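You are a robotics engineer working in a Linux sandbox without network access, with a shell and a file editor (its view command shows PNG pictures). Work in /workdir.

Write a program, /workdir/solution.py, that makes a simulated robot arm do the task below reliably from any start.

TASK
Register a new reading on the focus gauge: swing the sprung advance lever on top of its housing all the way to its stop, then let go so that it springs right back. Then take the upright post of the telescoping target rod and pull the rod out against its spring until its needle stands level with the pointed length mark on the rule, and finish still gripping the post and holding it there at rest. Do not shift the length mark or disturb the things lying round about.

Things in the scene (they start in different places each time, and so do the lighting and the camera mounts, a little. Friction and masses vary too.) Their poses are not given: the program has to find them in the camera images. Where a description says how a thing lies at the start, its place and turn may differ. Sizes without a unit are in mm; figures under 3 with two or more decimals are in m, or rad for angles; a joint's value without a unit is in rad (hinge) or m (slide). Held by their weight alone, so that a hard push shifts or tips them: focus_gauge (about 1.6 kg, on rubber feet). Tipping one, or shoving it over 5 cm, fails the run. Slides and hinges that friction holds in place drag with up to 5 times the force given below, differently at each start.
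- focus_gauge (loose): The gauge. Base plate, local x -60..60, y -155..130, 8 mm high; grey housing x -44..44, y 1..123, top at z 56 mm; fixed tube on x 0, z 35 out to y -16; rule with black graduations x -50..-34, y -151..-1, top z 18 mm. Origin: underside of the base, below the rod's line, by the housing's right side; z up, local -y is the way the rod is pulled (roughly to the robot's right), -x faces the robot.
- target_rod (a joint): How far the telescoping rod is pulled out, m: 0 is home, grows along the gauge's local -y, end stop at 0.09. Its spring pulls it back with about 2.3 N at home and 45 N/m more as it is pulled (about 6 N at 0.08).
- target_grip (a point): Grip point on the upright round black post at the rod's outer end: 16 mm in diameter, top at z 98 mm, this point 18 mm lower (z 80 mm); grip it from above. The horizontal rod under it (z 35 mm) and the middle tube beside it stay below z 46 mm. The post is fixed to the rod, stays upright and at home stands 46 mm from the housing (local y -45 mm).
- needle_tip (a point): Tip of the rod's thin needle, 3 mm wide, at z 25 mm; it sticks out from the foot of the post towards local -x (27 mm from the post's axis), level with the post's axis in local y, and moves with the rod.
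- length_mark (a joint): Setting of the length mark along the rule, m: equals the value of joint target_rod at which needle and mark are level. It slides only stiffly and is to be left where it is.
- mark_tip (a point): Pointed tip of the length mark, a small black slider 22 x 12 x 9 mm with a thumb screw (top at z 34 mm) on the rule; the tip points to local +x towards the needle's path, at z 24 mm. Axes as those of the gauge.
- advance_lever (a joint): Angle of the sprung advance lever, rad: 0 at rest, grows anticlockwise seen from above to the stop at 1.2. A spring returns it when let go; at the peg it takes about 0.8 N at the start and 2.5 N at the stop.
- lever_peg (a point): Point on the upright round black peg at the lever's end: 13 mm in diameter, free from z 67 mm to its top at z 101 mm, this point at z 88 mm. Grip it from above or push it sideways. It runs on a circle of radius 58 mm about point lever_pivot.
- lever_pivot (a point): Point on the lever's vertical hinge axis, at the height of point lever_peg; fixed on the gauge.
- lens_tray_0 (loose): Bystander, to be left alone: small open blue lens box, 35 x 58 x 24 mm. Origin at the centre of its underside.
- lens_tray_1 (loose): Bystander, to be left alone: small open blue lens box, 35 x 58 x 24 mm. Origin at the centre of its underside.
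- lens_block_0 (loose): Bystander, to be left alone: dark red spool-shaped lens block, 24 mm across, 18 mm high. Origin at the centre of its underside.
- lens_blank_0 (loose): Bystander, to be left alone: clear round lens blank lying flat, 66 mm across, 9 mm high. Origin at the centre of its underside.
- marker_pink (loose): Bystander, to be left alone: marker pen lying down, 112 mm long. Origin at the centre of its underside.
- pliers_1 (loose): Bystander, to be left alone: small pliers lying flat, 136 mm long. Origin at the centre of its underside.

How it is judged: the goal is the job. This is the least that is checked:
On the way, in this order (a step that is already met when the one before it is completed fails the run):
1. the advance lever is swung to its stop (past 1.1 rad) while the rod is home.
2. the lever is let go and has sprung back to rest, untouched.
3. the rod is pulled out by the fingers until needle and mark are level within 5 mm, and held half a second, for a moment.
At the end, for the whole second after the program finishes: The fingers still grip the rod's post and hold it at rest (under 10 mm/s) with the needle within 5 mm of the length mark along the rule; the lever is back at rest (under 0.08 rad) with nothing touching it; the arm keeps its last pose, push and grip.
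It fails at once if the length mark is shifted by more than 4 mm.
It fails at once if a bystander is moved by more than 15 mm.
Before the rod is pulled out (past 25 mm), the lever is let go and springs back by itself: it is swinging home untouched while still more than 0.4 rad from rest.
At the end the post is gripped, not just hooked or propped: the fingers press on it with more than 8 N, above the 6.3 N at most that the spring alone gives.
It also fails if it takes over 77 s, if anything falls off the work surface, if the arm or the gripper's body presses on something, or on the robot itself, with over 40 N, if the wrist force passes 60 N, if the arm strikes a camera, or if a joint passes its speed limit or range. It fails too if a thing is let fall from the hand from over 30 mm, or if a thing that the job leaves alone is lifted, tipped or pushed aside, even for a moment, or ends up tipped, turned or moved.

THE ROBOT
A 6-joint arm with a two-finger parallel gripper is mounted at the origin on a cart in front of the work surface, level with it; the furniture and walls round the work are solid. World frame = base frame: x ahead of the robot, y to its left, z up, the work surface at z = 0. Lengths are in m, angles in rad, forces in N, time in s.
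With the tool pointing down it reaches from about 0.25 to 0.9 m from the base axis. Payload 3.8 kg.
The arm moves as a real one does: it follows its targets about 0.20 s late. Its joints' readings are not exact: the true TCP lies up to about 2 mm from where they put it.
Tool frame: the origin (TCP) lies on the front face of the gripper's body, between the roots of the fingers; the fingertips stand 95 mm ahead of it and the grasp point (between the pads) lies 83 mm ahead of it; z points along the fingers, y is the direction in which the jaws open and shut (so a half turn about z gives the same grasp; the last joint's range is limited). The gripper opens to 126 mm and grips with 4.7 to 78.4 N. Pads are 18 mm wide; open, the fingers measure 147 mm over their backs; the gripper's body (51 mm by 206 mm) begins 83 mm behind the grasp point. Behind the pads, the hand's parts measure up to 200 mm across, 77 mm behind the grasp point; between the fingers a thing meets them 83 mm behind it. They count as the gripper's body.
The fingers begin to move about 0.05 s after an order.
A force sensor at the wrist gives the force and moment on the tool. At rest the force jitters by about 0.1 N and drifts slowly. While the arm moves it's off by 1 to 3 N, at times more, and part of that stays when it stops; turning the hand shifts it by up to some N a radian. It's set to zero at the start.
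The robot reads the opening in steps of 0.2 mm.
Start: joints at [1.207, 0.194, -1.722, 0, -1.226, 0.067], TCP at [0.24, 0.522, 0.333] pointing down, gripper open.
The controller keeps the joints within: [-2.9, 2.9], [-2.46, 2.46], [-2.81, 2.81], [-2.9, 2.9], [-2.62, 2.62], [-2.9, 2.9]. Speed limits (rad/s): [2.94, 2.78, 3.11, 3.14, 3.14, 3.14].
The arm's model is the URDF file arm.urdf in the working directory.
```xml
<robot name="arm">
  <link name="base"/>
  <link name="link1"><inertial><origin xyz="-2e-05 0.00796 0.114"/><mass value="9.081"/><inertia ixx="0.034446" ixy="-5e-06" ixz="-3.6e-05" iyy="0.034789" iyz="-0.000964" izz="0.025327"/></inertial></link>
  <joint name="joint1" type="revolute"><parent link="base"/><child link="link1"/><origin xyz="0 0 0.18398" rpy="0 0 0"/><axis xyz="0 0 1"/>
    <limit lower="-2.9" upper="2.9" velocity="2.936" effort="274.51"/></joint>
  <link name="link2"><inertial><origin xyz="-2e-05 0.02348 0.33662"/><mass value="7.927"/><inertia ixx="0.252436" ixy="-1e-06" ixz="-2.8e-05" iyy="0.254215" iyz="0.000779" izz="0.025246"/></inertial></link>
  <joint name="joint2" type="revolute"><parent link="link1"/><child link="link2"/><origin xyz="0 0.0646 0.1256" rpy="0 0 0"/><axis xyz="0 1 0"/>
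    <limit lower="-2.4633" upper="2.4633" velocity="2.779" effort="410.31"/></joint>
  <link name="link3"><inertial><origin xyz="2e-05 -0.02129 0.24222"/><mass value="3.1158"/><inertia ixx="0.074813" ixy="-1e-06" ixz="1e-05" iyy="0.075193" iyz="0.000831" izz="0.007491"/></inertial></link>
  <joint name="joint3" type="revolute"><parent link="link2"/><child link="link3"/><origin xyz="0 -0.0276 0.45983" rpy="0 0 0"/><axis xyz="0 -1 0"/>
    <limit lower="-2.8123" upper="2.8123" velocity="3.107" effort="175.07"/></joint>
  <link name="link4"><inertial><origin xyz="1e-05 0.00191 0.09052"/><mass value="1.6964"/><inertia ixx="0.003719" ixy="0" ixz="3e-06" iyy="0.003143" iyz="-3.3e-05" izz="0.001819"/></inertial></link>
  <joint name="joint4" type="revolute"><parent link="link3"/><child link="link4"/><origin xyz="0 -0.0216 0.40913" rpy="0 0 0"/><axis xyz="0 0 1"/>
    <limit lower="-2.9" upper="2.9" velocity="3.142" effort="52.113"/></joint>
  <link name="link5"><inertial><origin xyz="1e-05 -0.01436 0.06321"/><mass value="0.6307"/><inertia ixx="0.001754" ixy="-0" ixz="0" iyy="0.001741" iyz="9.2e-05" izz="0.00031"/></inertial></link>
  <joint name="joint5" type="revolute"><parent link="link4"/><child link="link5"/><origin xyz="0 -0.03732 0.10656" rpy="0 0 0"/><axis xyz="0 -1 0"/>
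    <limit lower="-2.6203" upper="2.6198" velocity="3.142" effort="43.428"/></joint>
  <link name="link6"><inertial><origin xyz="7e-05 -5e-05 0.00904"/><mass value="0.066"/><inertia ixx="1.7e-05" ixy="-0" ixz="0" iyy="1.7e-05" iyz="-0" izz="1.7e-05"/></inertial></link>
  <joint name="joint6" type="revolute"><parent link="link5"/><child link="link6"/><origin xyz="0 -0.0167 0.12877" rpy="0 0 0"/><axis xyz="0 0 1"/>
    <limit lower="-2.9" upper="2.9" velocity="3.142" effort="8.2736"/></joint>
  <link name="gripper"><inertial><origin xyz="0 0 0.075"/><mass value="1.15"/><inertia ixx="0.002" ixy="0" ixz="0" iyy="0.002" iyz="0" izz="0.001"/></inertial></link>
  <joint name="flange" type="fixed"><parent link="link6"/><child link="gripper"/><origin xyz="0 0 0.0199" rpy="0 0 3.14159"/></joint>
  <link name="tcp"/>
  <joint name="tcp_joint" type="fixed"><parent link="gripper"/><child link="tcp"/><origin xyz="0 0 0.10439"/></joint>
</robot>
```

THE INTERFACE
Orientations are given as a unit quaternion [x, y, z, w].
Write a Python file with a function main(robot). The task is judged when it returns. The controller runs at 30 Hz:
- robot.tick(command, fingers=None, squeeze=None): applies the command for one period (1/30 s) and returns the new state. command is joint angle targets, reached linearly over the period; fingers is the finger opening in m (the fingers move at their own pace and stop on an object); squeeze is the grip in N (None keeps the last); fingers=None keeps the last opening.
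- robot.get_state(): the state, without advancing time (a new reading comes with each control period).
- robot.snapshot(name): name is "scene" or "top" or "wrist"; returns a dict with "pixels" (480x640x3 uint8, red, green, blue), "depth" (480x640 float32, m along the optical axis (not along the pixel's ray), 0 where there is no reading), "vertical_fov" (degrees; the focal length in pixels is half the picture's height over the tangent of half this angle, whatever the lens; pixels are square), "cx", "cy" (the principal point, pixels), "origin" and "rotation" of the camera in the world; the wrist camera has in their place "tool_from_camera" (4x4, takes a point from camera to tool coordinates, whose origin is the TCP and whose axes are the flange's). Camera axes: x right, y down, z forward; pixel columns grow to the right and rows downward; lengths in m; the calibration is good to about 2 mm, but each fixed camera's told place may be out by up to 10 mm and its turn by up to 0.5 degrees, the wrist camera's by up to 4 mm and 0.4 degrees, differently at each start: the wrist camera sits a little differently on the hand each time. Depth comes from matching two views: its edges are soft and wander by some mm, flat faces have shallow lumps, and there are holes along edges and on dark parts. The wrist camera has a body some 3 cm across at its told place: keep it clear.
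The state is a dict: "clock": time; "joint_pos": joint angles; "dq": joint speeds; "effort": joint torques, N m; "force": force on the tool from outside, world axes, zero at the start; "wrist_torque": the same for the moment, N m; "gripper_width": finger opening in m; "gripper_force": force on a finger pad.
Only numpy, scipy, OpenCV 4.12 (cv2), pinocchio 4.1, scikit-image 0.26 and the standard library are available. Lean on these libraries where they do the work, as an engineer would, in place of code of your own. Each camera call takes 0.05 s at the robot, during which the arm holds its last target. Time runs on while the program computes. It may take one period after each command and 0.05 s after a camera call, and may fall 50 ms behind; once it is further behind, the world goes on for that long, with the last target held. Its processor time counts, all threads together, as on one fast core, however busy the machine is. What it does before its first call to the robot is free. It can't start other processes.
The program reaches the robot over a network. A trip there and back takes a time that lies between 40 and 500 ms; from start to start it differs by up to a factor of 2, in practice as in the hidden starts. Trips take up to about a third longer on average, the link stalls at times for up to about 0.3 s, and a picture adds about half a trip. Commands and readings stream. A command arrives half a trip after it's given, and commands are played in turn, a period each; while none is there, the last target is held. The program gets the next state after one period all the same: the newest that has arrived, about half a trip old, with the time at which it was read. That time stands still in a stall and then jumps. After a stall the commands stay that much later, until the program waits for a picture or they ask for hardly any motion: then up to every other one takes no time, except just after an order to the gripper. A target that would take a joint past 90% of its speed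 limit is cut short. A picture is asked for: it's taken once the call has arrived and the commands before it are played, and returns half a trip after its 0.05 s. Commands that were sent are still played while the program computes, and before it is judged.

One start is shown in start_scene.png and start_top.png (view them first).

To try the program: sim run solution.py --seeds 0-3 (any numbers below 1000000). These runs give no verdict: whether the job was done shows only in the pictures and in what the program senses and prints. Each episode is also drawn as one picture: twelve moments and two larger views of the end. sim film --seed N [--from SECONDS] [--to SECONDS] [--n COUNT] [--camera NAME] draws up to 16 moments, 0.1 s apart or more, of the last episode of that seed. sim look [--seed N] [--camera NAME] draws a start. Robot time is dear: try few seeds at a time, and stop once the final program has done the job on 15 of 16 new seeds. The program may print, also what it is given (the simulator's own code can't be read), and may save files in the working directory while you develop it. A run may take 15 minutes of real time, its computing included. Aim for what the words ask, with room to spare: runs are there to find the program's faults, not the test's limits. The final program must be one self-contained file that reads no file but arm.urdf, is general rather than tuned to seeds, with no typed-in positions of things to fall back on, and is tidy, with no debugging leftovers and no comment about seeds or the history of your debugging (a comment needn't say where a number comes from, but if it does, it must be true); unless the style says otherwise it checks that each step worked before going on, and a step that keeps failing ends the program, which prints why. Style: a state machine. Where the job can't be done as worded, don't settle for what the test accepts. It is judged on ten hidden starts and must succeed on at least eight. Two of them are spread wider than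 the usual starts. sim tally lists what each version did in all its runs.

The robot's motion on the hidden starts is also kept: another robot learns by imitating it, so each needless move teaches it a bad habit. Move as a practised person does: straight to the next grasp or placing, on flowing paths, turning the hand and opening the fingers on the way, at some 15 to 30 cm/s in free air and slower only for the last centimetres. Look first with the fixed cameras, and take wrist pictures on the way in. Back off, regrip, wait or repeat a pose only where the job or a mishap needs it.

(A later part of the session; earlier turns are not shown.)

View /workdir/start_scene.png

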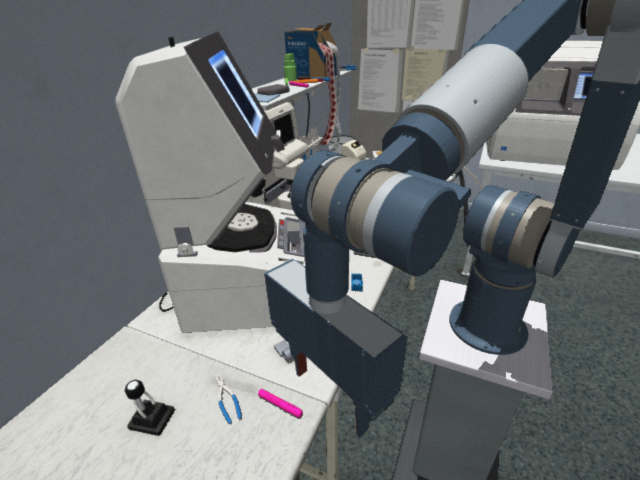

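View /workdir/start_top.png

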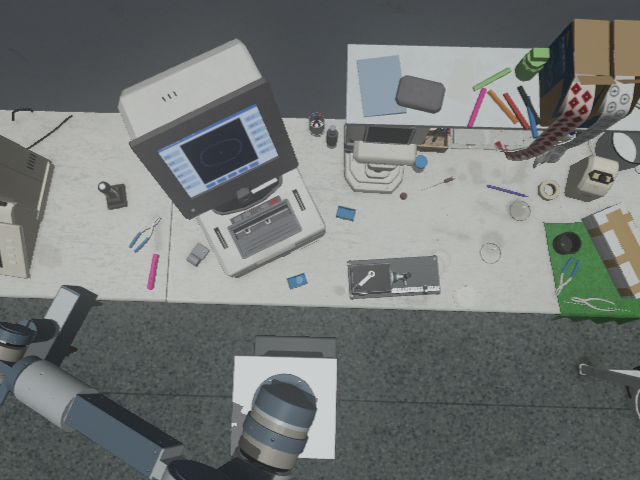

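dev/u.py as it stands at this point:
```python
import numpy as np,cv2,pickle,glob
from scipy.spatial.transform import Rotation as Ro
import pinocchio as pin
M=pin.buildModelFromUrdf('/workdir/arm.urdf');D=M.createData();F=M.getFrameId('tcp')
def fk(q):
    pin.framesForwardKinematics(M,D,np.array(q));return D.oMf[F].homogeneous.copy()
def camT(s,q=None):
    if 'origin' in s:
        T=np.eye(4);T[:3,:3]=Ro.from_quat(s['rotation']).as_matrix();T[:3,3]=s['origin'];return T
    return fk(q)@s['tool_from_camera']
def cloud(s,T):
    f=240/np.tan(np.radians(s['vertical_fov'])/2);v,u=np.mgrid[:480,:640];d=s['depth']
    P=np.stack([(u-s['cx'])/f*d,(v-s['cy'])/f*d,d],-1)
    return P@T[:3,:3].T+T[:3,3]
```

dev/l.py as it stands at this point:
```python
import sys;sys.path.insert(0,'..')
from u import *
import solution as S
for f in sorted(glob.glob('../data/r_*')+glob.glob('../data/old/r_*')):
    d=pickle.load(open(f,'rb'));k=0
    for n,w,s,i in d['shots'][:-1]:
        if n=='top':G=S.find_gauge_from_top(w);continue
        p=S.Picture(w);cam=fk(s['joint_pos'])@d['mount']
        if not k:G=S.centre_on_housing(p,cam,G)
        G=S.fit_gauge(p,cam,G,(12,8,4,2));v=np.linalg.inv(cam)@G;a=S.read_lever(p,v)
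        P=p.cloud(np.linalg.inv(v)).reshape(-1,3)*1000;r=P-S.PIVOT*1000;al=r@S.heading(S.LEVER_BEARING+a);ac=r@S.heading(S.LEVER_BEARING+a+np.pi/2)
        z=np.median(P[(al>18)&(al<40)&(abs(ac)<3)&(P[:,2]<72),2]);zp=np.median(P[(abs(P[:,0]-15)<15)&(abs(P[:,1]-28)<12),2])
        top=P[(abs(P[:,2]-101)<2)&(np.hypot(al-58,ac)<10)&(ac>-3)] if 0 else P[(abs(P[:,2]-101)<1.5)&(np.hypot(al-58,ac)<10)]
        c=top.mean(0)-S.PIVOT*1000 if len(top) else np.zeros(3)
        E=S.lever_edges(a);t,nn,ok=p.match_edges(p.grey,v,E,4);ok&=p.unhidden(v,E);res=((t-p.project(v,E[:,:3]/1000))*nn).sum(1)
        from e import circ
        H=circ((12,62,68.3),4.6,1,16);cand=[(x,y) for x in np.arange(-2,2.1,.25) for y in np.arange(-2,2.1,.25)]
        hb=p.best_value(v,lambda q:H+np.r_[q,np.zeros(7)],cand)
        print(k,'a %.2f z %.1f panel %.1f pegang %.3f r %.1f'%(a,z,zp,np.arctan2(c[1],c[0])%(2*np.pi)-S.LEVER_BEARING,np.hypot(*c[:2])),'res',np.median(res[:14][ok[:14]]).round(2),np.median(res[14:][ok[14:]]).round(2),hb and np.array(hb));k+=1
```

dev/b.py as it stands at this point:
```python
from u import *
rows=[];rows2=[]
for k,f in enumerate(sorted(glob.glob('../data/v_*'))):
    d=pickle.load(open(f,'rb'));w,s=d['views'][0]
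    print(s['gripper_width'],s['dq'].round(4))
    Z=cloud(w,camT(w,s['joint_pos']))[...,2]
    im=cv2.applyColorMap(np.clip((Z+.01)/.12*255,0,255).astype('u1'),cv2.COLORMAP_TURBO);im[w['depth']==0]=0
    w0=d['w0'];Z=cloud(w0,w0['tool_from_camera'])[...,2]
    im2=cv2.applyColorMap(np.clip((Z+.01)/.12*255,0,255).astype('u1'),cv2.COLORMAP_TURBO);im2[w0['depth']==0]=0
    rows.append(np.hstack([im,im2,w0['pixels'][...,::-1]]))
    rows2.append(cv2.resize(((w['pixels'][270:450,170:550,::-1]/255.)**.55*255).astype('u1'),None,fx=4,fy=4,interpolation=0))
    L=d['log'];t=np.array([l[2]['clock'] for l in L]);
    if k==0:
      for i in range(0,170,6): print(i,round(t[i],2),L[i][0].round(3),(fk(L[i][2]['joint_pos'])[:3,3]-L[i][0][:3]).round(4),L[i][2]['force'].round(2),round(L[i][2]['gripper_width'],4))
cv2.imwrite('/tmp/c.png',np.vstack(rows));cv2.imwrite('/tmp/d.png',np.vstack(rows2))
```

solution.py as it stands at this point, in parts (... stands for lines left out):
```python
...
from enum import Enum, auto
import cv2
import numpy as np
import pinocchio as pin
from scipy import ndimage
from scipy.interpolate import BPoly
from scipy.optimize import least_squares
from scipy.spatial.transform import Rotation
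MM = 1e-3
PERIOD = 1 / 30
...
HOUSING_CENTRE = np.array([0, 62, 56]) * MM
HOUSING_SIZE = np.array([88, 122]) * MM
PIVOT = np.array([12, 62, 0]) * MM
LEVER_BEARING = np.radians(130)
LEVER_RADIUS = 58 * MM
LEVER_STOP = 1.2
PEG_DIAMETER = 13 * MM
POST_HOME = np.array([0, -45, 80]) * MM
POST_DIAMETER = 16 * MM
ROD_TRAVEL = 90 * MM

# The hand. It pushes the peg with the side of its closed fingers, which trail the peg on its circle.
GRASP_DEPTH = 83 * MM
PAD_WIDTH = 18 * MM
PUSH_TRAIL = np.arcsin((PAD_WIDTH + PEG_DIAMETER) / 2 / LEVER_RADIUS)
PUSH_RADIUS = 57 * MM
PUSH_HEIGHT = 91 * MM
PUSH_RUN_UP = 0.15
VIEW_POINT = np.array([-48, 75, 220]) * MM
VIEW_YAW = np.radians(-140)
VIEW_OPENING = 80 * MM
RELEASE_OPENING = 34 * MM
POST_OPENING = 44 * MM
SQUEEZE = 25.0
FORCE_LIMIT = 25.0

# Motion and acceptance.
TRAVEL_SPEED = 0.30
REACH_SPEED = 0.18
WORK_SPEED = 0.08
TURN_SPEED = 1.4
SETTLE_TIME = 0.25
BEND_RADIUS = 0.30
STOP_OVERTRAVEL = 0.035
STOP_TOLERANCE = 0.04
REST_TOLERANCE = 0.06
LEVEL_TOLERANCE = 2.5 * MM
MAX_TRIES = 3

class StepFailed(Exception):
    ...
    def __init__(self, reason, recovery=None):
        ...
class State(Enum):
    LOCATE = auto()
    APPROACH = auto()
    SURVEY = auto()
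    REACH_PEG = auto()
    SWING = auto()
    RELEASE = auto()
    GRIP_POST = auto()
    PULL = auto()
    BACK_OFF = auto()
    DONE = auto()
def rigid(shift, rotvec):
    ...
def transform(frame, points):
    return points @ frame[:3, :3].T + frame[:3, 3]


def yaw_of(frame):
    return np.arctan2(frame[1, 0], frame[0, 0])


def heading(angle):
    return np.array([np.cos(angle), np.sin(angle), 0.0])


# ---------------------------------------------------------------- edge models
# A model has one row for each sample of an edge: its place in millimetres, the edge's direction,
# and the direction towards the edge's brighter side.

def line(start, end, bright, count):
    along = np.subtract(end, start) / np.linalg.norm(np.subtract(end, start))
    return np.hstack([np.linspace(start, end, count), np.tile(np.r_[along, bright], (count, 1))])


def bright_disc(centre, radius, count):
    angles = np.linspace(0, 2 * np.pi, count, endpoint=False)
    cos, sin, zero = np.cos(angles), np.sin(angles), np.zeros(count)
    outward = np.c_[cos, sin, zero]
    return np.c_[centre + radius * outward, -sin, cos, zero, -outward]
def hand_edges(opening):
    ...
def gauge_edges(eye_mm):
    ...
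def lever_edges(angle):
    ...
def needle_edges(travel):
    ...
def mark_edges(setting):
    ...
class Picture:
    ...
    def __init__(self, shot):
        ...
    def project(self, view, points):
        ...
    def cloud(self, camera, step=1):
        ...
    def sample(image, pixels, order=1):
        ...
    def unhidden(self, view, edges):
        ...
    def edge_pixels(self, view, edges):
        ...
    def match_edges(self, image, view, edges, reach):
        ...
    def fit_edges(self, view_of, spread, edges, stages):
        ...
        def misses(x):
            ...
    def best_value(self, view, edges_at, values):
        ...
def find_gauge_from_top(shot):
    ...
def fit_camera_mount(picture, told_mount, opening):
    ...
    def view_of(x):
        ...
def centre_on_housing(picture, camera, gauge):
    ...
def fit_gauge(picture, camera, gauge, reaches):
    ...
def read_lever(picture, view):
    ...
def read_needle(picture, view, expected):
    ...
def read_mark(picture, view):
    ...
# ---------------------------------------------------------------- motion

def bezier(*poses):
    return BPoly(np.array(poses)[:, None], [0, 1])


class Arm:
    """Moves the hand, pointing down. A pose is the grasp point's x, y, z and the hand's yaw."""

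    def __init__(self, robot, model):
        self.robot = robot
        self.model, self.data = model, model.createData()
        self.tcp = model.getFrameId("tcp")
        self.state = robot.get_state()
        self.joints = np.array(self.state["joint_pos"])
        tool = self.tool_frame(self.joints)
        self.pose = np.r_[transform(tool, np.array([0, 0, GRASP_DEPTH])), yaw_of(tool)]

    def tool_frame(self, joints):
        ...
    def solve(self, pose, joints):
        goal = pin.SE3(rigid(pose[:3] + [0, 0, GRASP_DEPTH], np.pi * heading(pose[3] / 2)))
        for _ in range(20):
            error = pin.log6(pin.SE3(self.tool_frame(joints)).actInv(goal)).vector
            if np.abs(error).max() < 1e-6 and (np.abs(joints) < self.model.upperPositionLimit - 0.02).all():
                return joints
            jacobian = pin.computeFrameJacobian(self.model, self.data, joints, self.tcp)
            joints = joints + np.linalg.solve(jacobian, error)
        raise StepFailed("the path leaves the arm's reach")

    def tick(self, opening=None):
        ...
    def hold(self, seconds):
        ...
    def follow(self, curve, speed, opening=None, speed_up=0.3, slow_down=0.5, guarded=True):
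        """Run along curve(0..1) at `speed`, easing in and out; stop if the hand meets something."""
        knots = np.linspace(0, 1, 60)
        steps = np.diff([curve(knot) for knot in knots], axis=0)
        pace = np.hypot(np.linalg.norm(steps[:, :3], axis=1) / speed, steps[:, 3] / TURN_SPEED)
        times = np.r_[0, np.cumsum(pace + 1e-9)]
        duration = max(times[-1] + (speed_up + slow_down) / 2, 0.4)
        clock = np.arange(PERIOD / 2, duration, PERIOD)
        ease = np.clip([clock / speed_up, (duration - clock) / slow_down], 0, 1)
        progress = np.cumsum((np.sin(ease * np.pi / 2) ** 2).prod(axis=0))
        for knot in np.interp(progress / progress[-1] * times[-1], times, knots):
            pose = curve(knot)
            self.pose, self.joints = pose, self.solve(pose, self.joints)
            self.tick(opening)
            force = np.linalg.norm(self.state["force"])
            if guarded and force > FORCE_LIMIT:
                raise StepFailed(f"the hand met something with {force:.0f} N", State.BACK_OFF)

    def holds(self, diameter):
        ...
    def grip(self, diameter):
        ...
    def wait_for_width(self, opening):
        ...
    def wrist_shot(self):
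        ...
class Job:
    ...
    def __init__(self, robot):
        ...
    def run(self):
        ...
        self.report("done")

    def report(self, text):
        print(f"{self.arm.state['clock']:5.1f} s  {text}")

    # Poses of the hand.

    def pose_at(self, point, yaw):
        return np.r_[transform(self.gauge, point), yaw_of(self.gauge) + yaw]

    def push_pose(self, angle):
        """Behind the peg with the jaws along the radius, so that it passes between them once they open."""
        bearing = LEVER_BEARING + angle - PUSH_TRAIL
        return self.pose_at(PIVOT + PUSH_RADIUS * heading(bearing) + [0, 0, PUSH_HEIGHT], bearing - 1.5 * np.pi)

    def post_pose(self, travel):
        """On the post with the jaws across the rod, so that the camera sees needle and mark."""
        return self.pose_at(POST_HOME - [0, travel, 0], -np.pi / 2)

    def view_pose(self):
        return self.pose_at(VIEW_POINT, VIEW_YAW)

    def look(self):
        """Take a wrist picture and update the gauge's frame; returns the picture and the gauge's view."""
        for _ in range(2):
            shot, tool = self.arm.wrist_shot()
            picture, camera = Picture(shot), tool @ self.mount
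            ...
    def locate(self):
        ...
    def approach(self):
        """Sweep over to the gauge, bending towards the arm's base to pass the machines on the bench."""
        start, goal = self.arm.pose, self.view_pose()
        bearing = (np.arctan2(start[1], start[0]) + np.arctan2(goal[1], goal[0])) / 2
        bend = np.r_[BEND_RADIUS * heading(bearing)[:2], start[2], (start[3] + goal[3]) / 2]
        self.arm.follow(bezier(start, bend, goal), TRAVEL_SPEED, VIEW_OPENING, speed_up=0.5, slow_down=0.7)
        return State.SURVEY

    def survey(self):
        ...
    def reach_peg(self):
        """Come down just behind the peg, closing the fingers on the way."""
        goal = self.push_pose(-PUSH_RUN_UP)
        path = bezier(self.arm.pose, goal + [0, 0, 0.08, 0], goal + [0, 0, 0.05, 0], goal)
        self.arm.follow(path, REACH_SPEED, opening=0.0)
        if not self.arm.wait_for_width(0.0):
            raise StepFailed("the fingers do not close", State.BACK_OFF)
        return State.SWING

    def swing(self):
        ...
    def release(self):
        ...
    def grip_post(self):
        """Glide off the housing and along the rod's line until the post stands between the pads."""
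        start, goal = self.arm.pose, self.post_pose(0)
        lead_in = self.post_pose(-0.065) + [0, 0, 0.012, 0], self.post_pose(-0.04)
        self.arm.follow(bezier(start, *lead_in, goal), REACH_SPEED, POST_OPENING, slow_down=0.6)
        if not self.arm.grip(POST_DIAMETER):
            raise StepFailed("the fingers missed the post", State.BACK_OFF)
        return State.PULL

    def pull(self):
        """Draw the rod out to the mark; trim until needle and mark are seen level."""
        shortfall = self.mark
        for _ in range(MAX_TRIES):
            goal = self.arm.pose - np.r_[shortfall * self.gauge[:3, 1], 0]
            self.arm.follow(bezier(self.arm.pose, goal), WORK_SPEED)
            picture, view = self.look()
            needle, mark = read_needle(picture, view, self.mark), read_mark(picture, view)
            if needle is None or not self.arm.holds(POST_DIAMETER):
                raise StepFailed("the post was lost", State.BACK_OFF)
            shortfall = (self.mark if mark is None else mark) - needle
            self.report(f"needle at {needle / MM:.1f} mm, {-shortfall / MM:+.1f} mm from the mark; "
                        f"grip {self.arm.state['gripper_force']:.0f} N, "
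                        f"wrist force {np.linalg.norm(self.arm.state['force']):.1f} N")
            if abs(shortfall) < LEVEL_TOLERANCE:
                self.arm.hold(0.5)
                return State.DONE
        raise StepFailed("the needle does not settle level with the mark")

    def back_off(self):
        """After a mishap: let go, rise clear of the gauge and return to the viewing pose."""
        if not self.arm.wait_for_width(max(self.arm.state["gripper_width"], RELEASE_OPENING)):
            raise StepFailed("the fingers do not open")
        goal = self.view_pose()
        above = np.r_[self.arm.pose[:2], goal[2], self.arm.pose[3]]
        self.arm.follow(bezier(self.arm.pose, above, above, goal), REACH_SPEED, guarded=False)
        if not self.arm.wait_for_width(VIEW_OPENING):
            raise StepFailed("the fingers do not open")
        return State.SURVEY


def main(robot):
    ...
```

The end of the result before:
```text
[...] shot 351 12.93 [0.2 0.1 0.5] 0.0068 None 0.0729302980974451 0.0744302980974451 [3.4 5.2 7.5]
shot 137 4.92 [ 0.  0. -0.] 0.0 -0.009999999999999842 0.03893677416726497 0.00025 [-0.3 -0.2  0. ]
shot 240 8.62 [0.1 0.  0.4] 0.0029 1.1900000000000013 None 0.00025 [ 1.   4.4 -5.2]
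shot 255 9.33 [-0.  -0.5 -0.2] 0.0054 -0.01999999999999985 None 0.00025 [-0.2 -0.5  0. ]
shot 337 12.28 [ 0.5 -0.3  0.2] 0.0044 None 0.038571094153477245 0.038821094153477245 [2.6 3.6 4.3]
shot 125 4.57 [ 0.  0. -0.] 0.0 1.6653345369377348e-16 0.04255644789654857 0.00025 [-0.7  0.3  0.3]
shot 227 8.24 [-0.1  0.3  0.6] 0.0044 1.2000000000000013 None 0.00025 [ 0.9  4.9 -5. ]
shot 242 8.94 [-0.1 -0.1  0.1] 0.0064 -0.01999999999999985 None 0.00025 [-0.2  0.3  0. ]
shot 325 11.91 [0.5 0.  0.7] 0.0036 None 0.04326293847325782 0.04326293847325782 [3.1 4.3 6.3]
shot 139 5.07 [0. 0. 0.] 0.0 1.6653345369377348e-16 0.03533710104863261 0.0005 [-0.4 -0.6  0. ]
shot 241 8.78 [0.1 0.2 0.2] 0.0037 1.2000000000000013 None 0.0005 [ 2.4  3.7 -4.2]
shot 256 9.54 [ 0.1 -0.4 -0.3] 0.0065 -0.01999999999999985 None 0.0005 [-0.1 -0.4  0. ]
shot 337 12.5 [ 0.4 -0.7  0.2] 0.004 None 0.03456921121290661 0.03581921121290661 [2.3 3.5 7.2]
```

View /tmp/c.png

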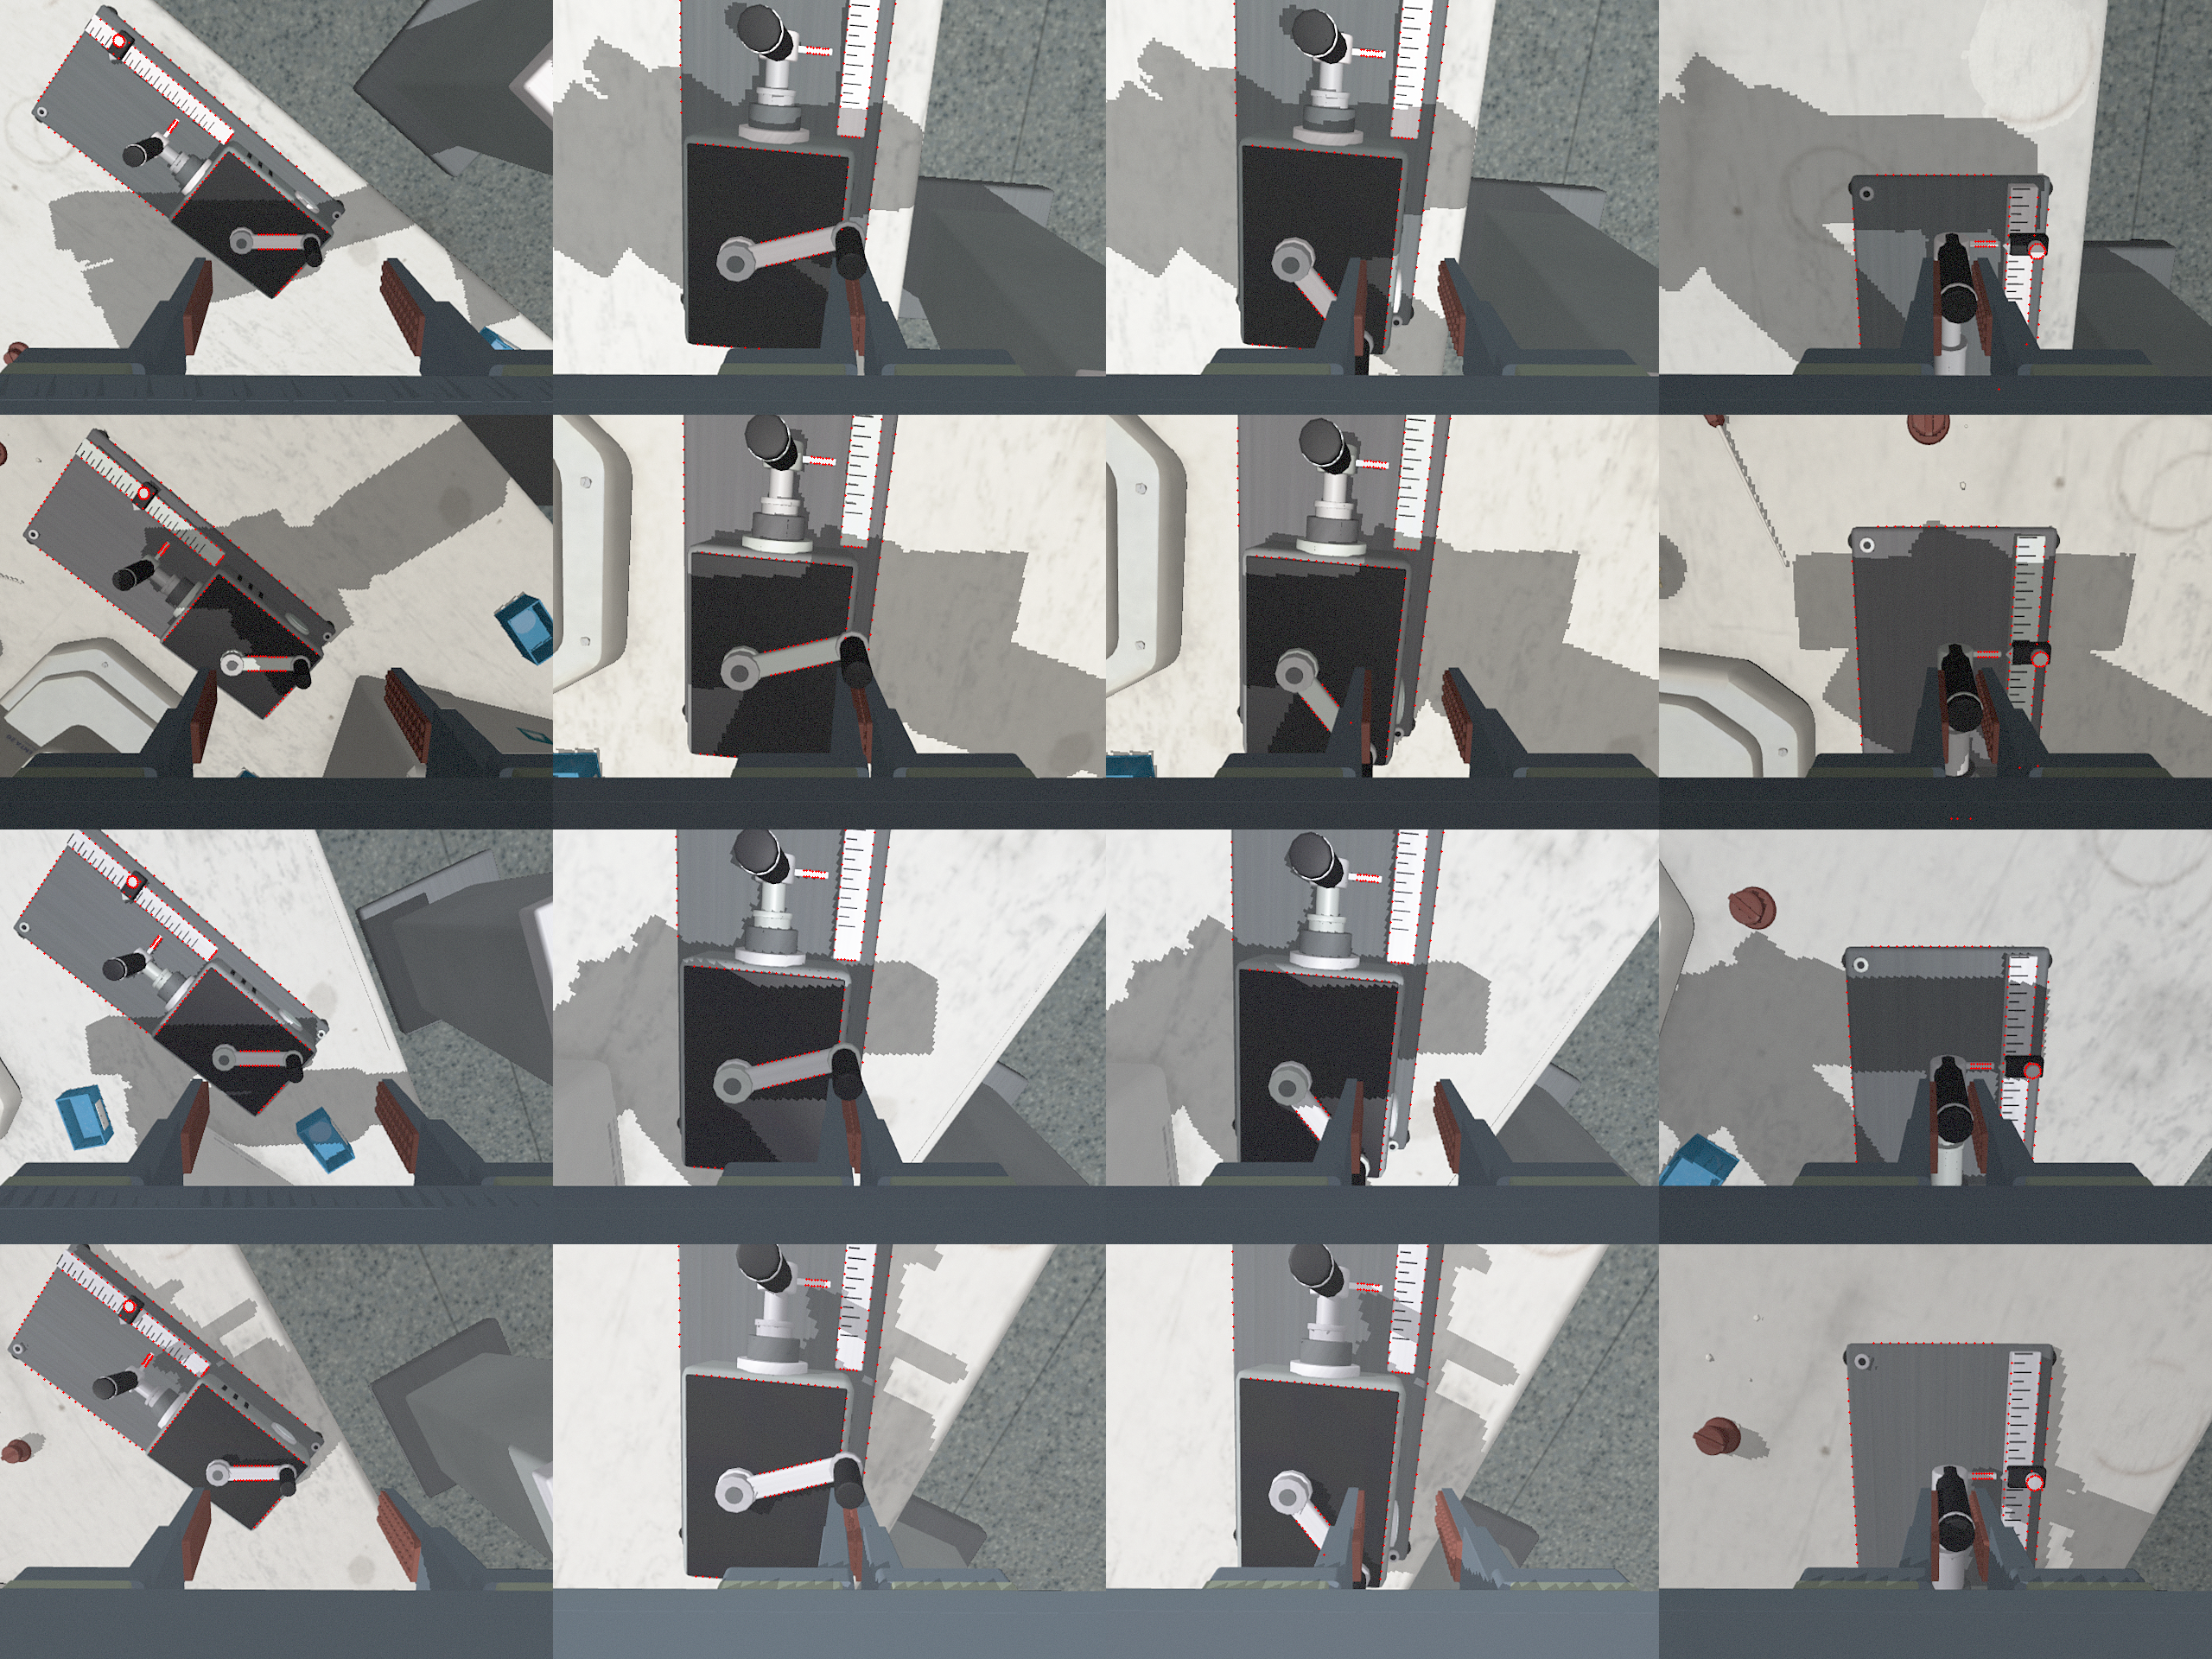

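```bash
cd /workdir; sim film --seed 125 --from 5.5 --to 8.2 --n 12 --camera top; sim film --seed 125 --from 8.5 --to 9.6 --n 12 --camera wrist; cd dev; cat > cl.py <<'E'
import sys;sys.path.insert(0,'..')
from u import *
import solution as S
from scipy import ndimage as ni
PP=[]
for f in sorted(glob.glob('../data/r_*')+glob.glob('../data/old/r_*')):
    d=pickle.load(open(f,'rb'));w=d['shots'][0][1];w=dict(w);w['depth']=cv2.medianBlur(w['depth'],3);P=cloud(w,camT(w))[w['depth']>0];PP.append(P)
Hs=[]
for P in PP:
    H=np.zeros((100,140));i=((.8-P[:,0])/.005).astype(int);j=((.25-P[:,1])/.005).astype(int);k=(i>=0)&(i<100)&(j>=0)&(j<140);np.maximum.at(H,(i[k],j[k]),P[k,2]);Hs.append(H)
H=np.median(Hs,0);np.save('/tmp/H.npy',H)
im=cv2.resize(cv2.applyColorMap(np.clip(H/.5*255,0,255).astype('u1'),cv2.COLORMAP_TURBO),None,fx=10,fy=10,interpolation=0)
for a in range(2,100,4):
  for b in range(2,140,5):
    if H[a,b]>.03:cv2.putText(im,'%d'%(H[a,b]*1000),(b*10-8,a*10+8),0,.4,(0,0,0))
px=lambda p:(int((.25-p[1])/.005*10),int((.8-p[0])/.005*10))
for f in sorted(glob.glob('../data/r_*'))[1:3]:
    d=pickle.load(open(f,'rb'))
    for q,_,s in d['log'][::8]:
        T=fk(s['joint_pos']);B=S.transform(T,np.array([[.026,.103,0],[.026,-.103,0],[-.026,-.103,0],[-.026,.103,0]]))
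        cv2.polylines(im,[np.array([px(p) for p in B])],True,(255,255,255) if T[2,3]>.22 else (0,0,255))
cv2.imwrite('/tmp/c.png',im)
d=pickle.load(open(sorted(glob.glob('../data/r_*'))[1],'rb'));n,w,s,_=d['shots'][1];P=cloud(w,fk(s['joint_pos'])@d['mount'])
for v in range(310,430,15):print([tuple((P[v,u]*1000).round().astype(int).tolist()) for u in range(390,450,12)])
E
python3 cl.py
```

View /tmp/c.png

```text
picture: /workdir/pics/part_0_125.png
picture: /workdir/pics/part_1_125.png
[(557, -117, -2), (550, -109, -1), (538, -112, 21), (530, -107, 27), (524, -98, 23)]
[(567, -107, -1), (560, -99, 0), (545, -108, 34), (535, -111, 54), (528, -107, 57)]
[(578, -97, 1), (566, -98, 18), (552, -106, 47), (540, -111, 69), (532, -111, 81)]
[(589, -85, -1), (573, -94, 30), (558, -103, 59), (546, -109, 81), (537, -113, 98)]
[(595, -83, 15), (579, -91, 43), (565, -98, 67), (553, -104, 87), (543, -109, 107)]
[(602, -79, 27), (585, -88, 54), (571, -95, 77), (559, -101, 97), (548, -106, 114)]
[(608, -75, 39), (592, -84, 64), (578, -91, 85), (564, -99, 107), (553, -105, 125)]
[(614, -72, 50), (597, -81, 75), (583, -89, 96), (570, -95, 115), (558, -102, 132)]
```

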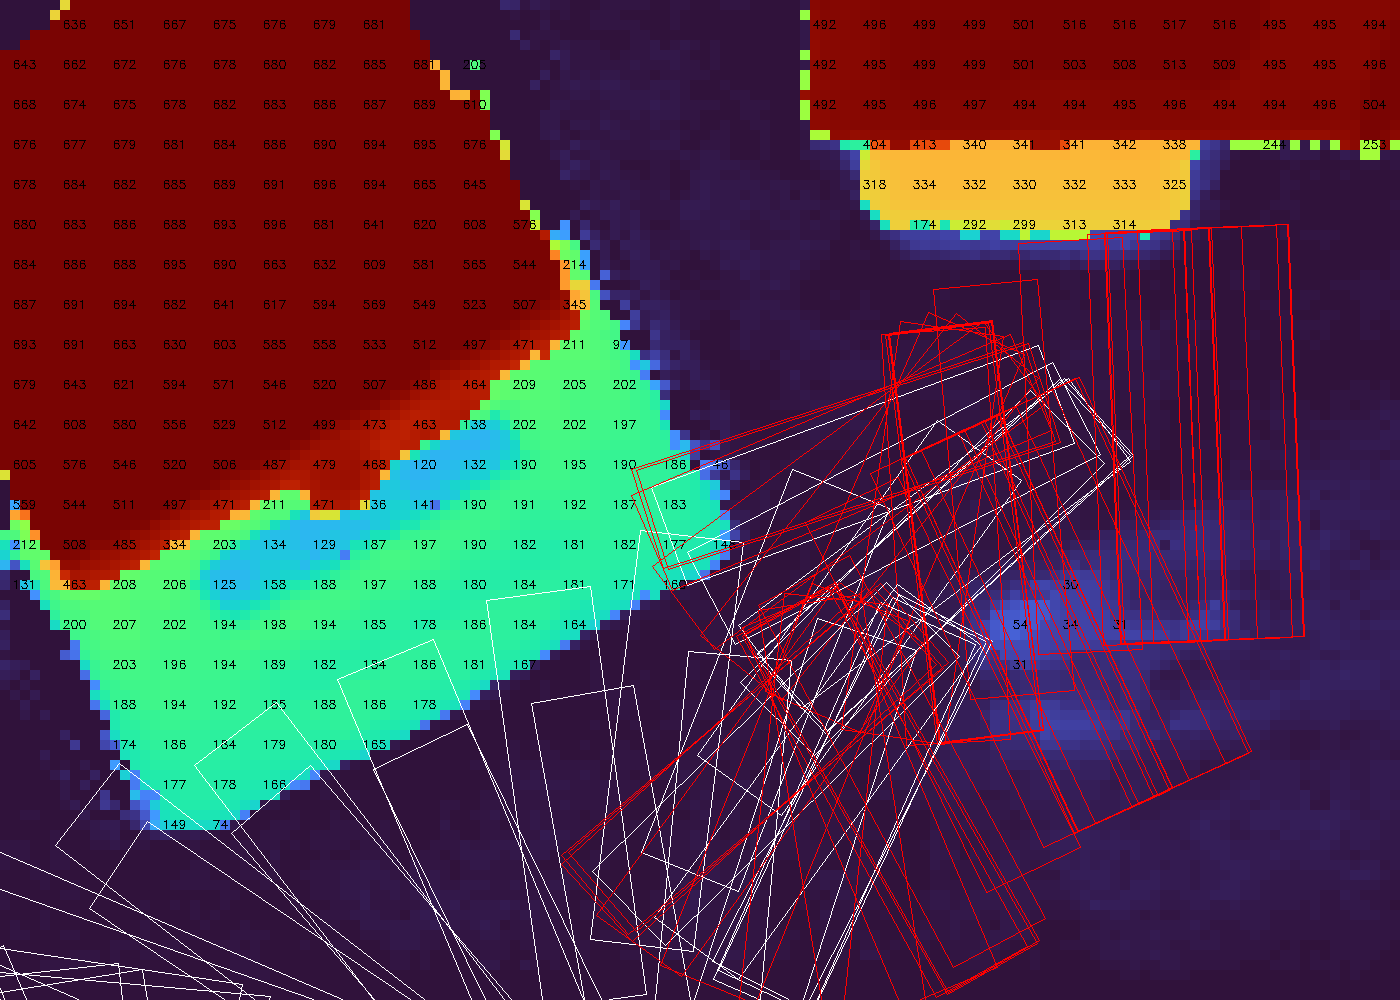

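View /workdir/pics/part_1_125.png

```bash
cd /workdir; for s in $(seq 180 420); do f=$(sim look --seed $s --camera top | awk '{print $2}'); mv $f /tmp/top_$s.png; done; cd dev; cat > dist.py <<'E'
import sys;sys.path.insert(0,'..')
from u import *
import solution as S
d=pickle.load(open(sorted(glob.glob('../data/r_*'))[1],'rb'));w=d['shots'][0][1];T=camT(w);p=S.Picture(w)
ref=cv2.imread('/tmp/top_125.png',0);sift=cv2.SIFT_create();mask=np.zeros_like(ref);mask[120:300,200:640]=1;mask[185:300,335:470]=0
k0,d0=sift.detectAndCompute(ref,mask);out={}
def back(uv,z):
    r=T[:3,:3]@np.r_[(np.array(uv)-p.centre)/p.focal,1];return T[:3,3]+r*(z-T[2,3])/r[2]
for s in range(100,421):
    g=cv2.imread(f'/tmp/top_{s}.png',0);k,dd=sift.detectAndCompute(g,None);m=[a for a,b in cv2.BFMatcher().knnMatch(d0,dd,2) if a.distance<.75*b.distance]
    A,_=cv2.estimateAffinePartial2D(np.float32([k[a.trainIdx].pt for a in m]),np.float32([k0[a.queryIdx].pt for a in m]),ransacReprojThreshold=2);g=cv2.warpAffine(g,A,(640,480))
    t=np.median(g[200:290,330:520]);m=(g<.62*t).astype('u1');m[:185]=0;m[:,:305]=0;m[:,530:]=0
    m=cv2.morphologyEx(cv2.morphologyEx(m,cv2.MORPH_CLOSE,np.ones((3,3))),cv2.MORPH_OPEN,np.ones((7,7)))
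    n,L,st,ce=cv2.connectedComponentsWithStats(m);k=[j for j in range(1,n) if 2000<st[j,4]<4300]
    if not k:print(s,'?',end=' ');continue
    c,wh,a=cv2.minAreaRect(np.argwhere(L==k[0])[:,::-1].astype('f4'));a=a if wh[0]>wh[1] else a-90;a=np.radians((a+90)%180-90)
    C=back(c,.008);e=C-back(np.array(c)+[np.cos(a),np.sin(a)],.008);e/=np.linalg.norm(e);o=C+.0125*e;out[s]=(o[0],o[1],np.arctan2(e[1],e[0])-np.pi/2)
pickle.dump(out,open('/tmp/poses.pkl','wb'));A=np.array(list(out.values()));print(out[125],out[170],out[139]);print(np.percentile(A,[0,2,10,50,90,98,100],axis=0).round(3))
peg={s:np.array(v[:2])+Ro.from_euler('z',v[2]).apply([-.025,.106,0])[:2] for s,v in out.items()}
for s in sorted(peg,key=lambda s:np.linalg.norm(peg[s]-[.535,-.105]))[:14]:print(s,np.round(out[s],3),peg[s].round(3))
for s in sorted(peg,key=lambda s:-out[s][0])[:6]:print(s,np.round(out[s],3))
E
python3 dist.py
```

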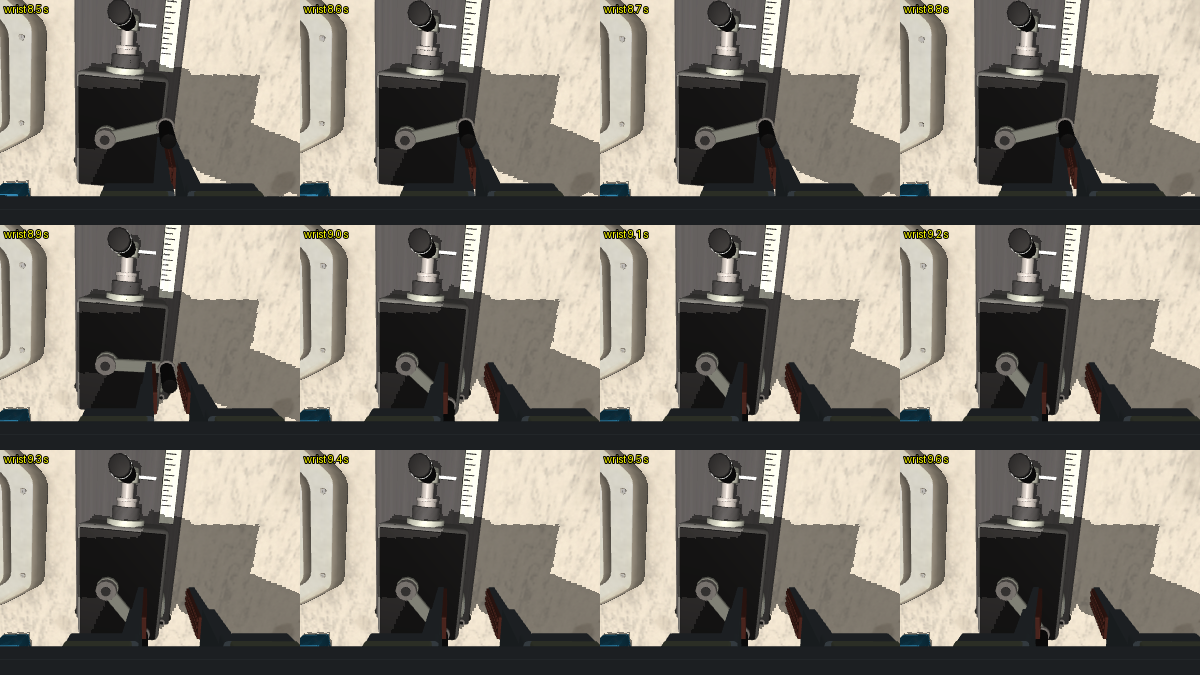

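```text
116 ? 173 ? 261 ? 273 ? 339 ? 340 ? 365 ? 414 ? (np.float64(0.5734585376851232), np.float64(-0.28847954612736154), np.float64(0.018236263296809607)) (np.float64(0.4590813731442355), np.float64(-0.23097157879442734), np.float64(0.4410211841397391)) (np.float64(0.38936177737612293), np.float64(-0.341602738113266), np.float64(0.020263355731558796))
[[ 0.378 -0.436 -0.041]
 [ 0.399 -0.416 -0.017]
 [ 0.415 -0.393  0.02 ]
 [ 0.463 -0.327  0.223]
 [ 0.529 -0.276  0.397]
 [ 0.55  -0.234  0.443]
 [ 0.573 -0.206  0.466]]
141 [ 0.534 -0.257  0.045] [ 0.504 -0.152]
283 [ 0.555 -0.275 -0.038] [ 0.534 -0.168]
418 [ 0.55  -0.276  0.11 ] [ 0.514 -0.173]
193 [ 0.553 -0.282  0.018] [ 0.526 -0.177]
104 [ 0.546 -0.284  0.019] [ 0.519 -0.178]
125 [ 0.573 -0.288  0.018] [ 0.547 -0.183]
150 [ 0.542 -0.28   0.13 ] [ 0.503 -0.178]
213 [ 0.524 -0.265  0.166] [ 0.482 -0.164]
159 [ 0.526 -0.28   0.101] [ 0.491 -0.177]
400 [ 0.526 -0.276  0.144] [ 0.486 -0.174]
296 [ 0.506 -0.276  0.019] [ 0.479 -0.171]
197 [ 0.528 -0.27   0.227] [ 0.48  -0.172]
208 [ 0.541 -0.279  0.227] [ 0.493 -0.181]
330 [ 0.523 -0.282  0.095] [ 0.488 -0.178]
125 [ 0.573 -0.288  0.018]
264 [ 0.569 -0.309  0.018]
283 [ 0.555 -0.275 -0.038]
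154 [ 0.555 -0.305  0.059]
193 [ 0.553 -0.282  0.018]
418 [ 0.55  -0.276  0.11 ]
```

```bash
cd /workdir; python3 - <<'E'
s=open('solution.py').read()
def rep(a,b):
    global s
    assert a in s,a
    s=s.replace(a,b)
rep('''def heading(angle):
    return np.array([np.cos(angle), np.sin(angle), 0.0])
''','''def heading(angle):
    return np.array([np.cos(angle), np.sin(angle), 0.0])


def tool_at(pose):
    """The tool's frame for a pose: the grasp point's x, y, z, the hand's yaw, and its lean along the jaws."""
    x, y, z, yaw, lean = pose
    return rigid((x, y, z), (0, 0, yaw)) @ rigid((0, 0, 0), (np.pi + lean, 0, 0)) @ rigid((0, 0, -GRASP_DEPTH), (0, 0, 0))


def raised(pose, height):
    return pose + [0, 0, height, 0, 0]
''')
rep('''    """Moves the hand, pointing down. A pose is the grasp point's x, y, z and the hand's yaw."""''','''    """Moves the hand through poses (see `tool_at`) and works the fingers."""''')
rep("yaw_of(tool)]","yaw_of(tool), 0]")
rep("goal = pin.SE3(rigid(pose[:3] + [0, 0, GRASP_DEPTH], np.pi * heading(pose[3] / 2)))","goal = pin.SE3(tool_at(pose))")
rep("pace = np.hypot(np.linalg.norm(steps[:, :3], axis=1) / speed, steps[:, 3] / TURN_SPEED)","pace = np.linalg.norm(steps / [speed, speed, speed, TURN_SPEED, LEAN_SPEED], axis=1)")
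rep("TURN_SPEED = 1.4\n","TURN_SPEED = 1.4\nLEAN_SPEED = 0.6\n")
rep("PUSH_RUN_UP = 0.15\n","PUSH_RUN_UP = 0.15\nPUSH_LEAN = np.radians(-25)\n")
rep('''    def pose_at(self, point, yaw):
        return np.r_[transform(self.gauge, point), yaw_of(self.gauge) + yaw]''','''    def pose_at(self, point, yaw, lean=0.0):
        return np.r_[transform(self.gauge, point), yaw_of(self.gauge) + yaw, lean]''')
a=s.index("    def push_pose");b=s.index("    def post_pose")
s=s[:a]+'''    def push_pose(self, angle):
        """Behind the peg with the jaws along the radius, so that it passes between them once they open.

        The hand starts out leaning in over the gauge, which keeps the gripper's body clear of the
        machine beside it, and comes upright by the stop.
        """
        bearing = LEVER_BEARING + angle - PUSH_TRAIL
        point = PIVOT + PUSH_RADIUS * heading(bearing) + [0, 0, PUSH_HEIGHT]
        lean = np.interp(angle, (-PUSH_RUN_UP, LEVER_STOP), (PUSH_LEAN, 0))
        return self.pose_at(point, bearing - 1.5 * np.pi, lean)

'''+s[b:]
rep("start[2], (start[3] + goal[3]) / 2]","start[2], (start[3:] + goal[3:]) / 2]")
rep("goal + [0, 0, 0.08, 0], goal + [0, 0, 0.05, 0], goal","raised(goal, 0.08), raised(goal, 0.05), goal")
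rep("self.post_pose(-0.065) + [0, 0, 0.012, 0], self","raised(self.post_pose(-0.065), 0.012), self")
rep("shortfall * self.gauge[:3, 1], 0]","shortfall * self.gauge[:3, 1], 0, 0]")
rep("above = np.r_[self.arm.pose[:2], goal[2], self.arm.pose[3]]","above = raised(self.arm.pose, goal[2] - self.arm.pose[2])")
rep("[-48, 75, 220]","[-52, 68, 220]")
open('solution.py','w').write(s)
E
cd dev; cat > cl2.py <<'E'
import sys,os;sys.path.insert(0,'..')
from u import *
import solution as S
from scipy.spatial import cKDTree
os.chdir('..')
H=np.load('/tmp/H.npy');pts=[]
for i,j in np.argwhere(H>.12):
    x,y=.8-(i+.5)*.005,.25-(j+.5)*.005
    lo=.1 if H[i,j]<.25 else (.21 if y>-.12 else .1)
    pts+=[(x,y,z) for z in np.arange(H[i,j]-.005,lo,-.005)]
pts=np.array(pts);TA=cKDTree(pts[pts[:,1]>-.135]);TB=cKDTree(pts[pts[:,1]<-.135])
def box(x,y,z0,z1):
    P=np.stack(np.meshgrid(np.linspace(-x,x,5),np.linspace(-y,y,15),np.linspace(z0,z1,6)),-1).reshape(-1,3);return P
class R:
    def get_state(s):return dict(joint_pos=np.array([1.207,.194,-1.722,0,-1.226,.067]),clock=0)
    def tick(s,q,f,sq):
        if f is not None:s.w=f
        s.L.append((q,s.w));return dict(force=np.zeros(3),gripper_width=s.w,clock=0)
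poses=pickle.load(open('/tmp/poses.pkl','rb'));res=[]
for sd,(x,y,a) in poses.items():
    if x<.5 and -.41<y<-.25 and x>.4:continue
    r=R();r.L=[];r.w=.126;j=S.Job(r);j.gauge=S.rigid((x+.006,y,0),(0,0,a));j.approach();n0=len(r.L);j.reach_peg()
    j.arm.follow(lambda s:j.push_pose(-.15+s*1.385),S.WORK_SPEED);n1=len(r.L);j.arm.grip=lambda d:True;j.grip_post()
    c=[]
    for q,w in r.L[::3]:
        B=np.vstack([box(.026,.103,-.09,0),box(.015,w/2+.05,0,.007),box(.012,w/2+.016,0,.045),box(.009,w/2+.01,.045,.095),box(.045,.045,-.3,-.09),box(.015,.015,-.1,-.07)+[.083,-.013,0]]);P=S.transform(fk(q),B);c.append([TA.query(P,distance_upper_bound=.08)[0].min(),TB.query(P,distance_upper_bound=.08)[0].min()])
    c=np.minimum(np.array(c),.08)*1000;Q=np.array([l[0] for l in r.L]);res.append((sd,c[:n0//3].min(),c[n0//3:,0].min(),c[n0//3:n1//3,1].min(),c[n1//3:,1].min(),abs(np.diff(Q,axis=0)).max()*30,Q[:,5].max(),Q[:,3].min(),Q[:,3].max()))
res=np.array(res);np.set_printoptions(suppress=True,precision=1)
for k in(1,2,3,4):print(res[np.argsort(res[:,k])[:4]])
print(res.max(0),res.min(0));print(S.tool_at(j.push_pose(0))[:3,3]*1000,j.push_pose(0)*1000)
P=[]
for f in sorted(glob.glob('data/v_*')):
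    w=pickle.load(open(f,'rb'))['scene'];p=cloud(w,camT(w))[w['depth']>0];P.append(p[(p[:,1]<-.15)&(p[:,1]>-.4)&(p[:,0]>.62)&(p[:,0]<.9)])
P=np.vstack(P)
for z in np.arange(.04,.4,.02):k=abs(P[:,2]-z)<.01;print(round(z,2),k.sum(),np.percentile(P[k,0],[1,5]).round(3)*1000 if k.any() else '')
E
python3 cl2.py
```

```text
[[125.   50.1  31.8  10.5   0.6   1.    2.3  -0.    0.3]
 [283.   51.2  25.7  27.6  18.6   0.9   2.4  -0.    0.4]
 [264.   53.6  41.2  14.6   4.8   1.    2.3  -0.    0.3]
 [193.   54.1  30.7  31.5  20.2   1.    2.3  -0.    0.3]]
[[287.   73.9  11.7  80.   80.    1.1   2.1  -0.    0.3]
 [141.   55.5  12.7  54.4  36.9   1.    2.3  -0.    0.3]
 [338.   76.   19.7  80.   80.    1.1   2.1  -0.    0.3]
 [283.   51.2  25.7  27.6  18.6   0.9   2.4  -0.    0.4]]
[[125.   50.1  31.8  10.5   0.6   1.    2.3  -0.    0.3]
 [264.   53.6  41.2  14.6   4.8   1.    2.3  -0.    0.3]
 [283.   51.2  25.7  27.6  18.6   0.9   2.4  -0.    0.4]
 [154.   56.9  41.8  30.   18.1   1.    2.2  -0.    0.3]]
[[125.   50.1  31.8  10.5   0.6   1.    2.3  -0.    0.3]
 [264.   53.6  41.2  14.6   4.8   1.    2.3  -0.    0.3]
 [332.   62.2  41.3  49.4  16.2   1.1   2.1  -0.    0.3]
 [418.   55.5  30.3  36.7  17.4   1.    2.2  -0.    0.3]]
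[419.   80.   80.   80.   80.    1.2   2.4  -0.    0.4] [104.   50.1  11.7  10.5   0.6   0.9   1.7  -0.1   0.1]
[ 520.7 -227.3  167.8] [  507.1  -199.     91.  -2695.1  -387.9]
0.04 18 [712. 713.]
0.06 11 [706. 707.]
0.08 42 [700. 703.]
0.1 254 [696. 698.]
0.12 431 [693. 696.]
0.14 493 [698. 708.]
0.16 304 [736. 759.]
0.18 358 [731. 742.]
0.2 170 [702. 716.]
0.22 209 [687. 692.]
0.24 307 [683. 684.]
0.26 306 [684. 685.]
0.28 223 [689. 694.]
0.3 450 [686. 687.]
0.32 531 [695. 700.]
0.34 172 [715. 731.]
0.36 203 [714. 734.]
0.38 221 [724. 735.]
```

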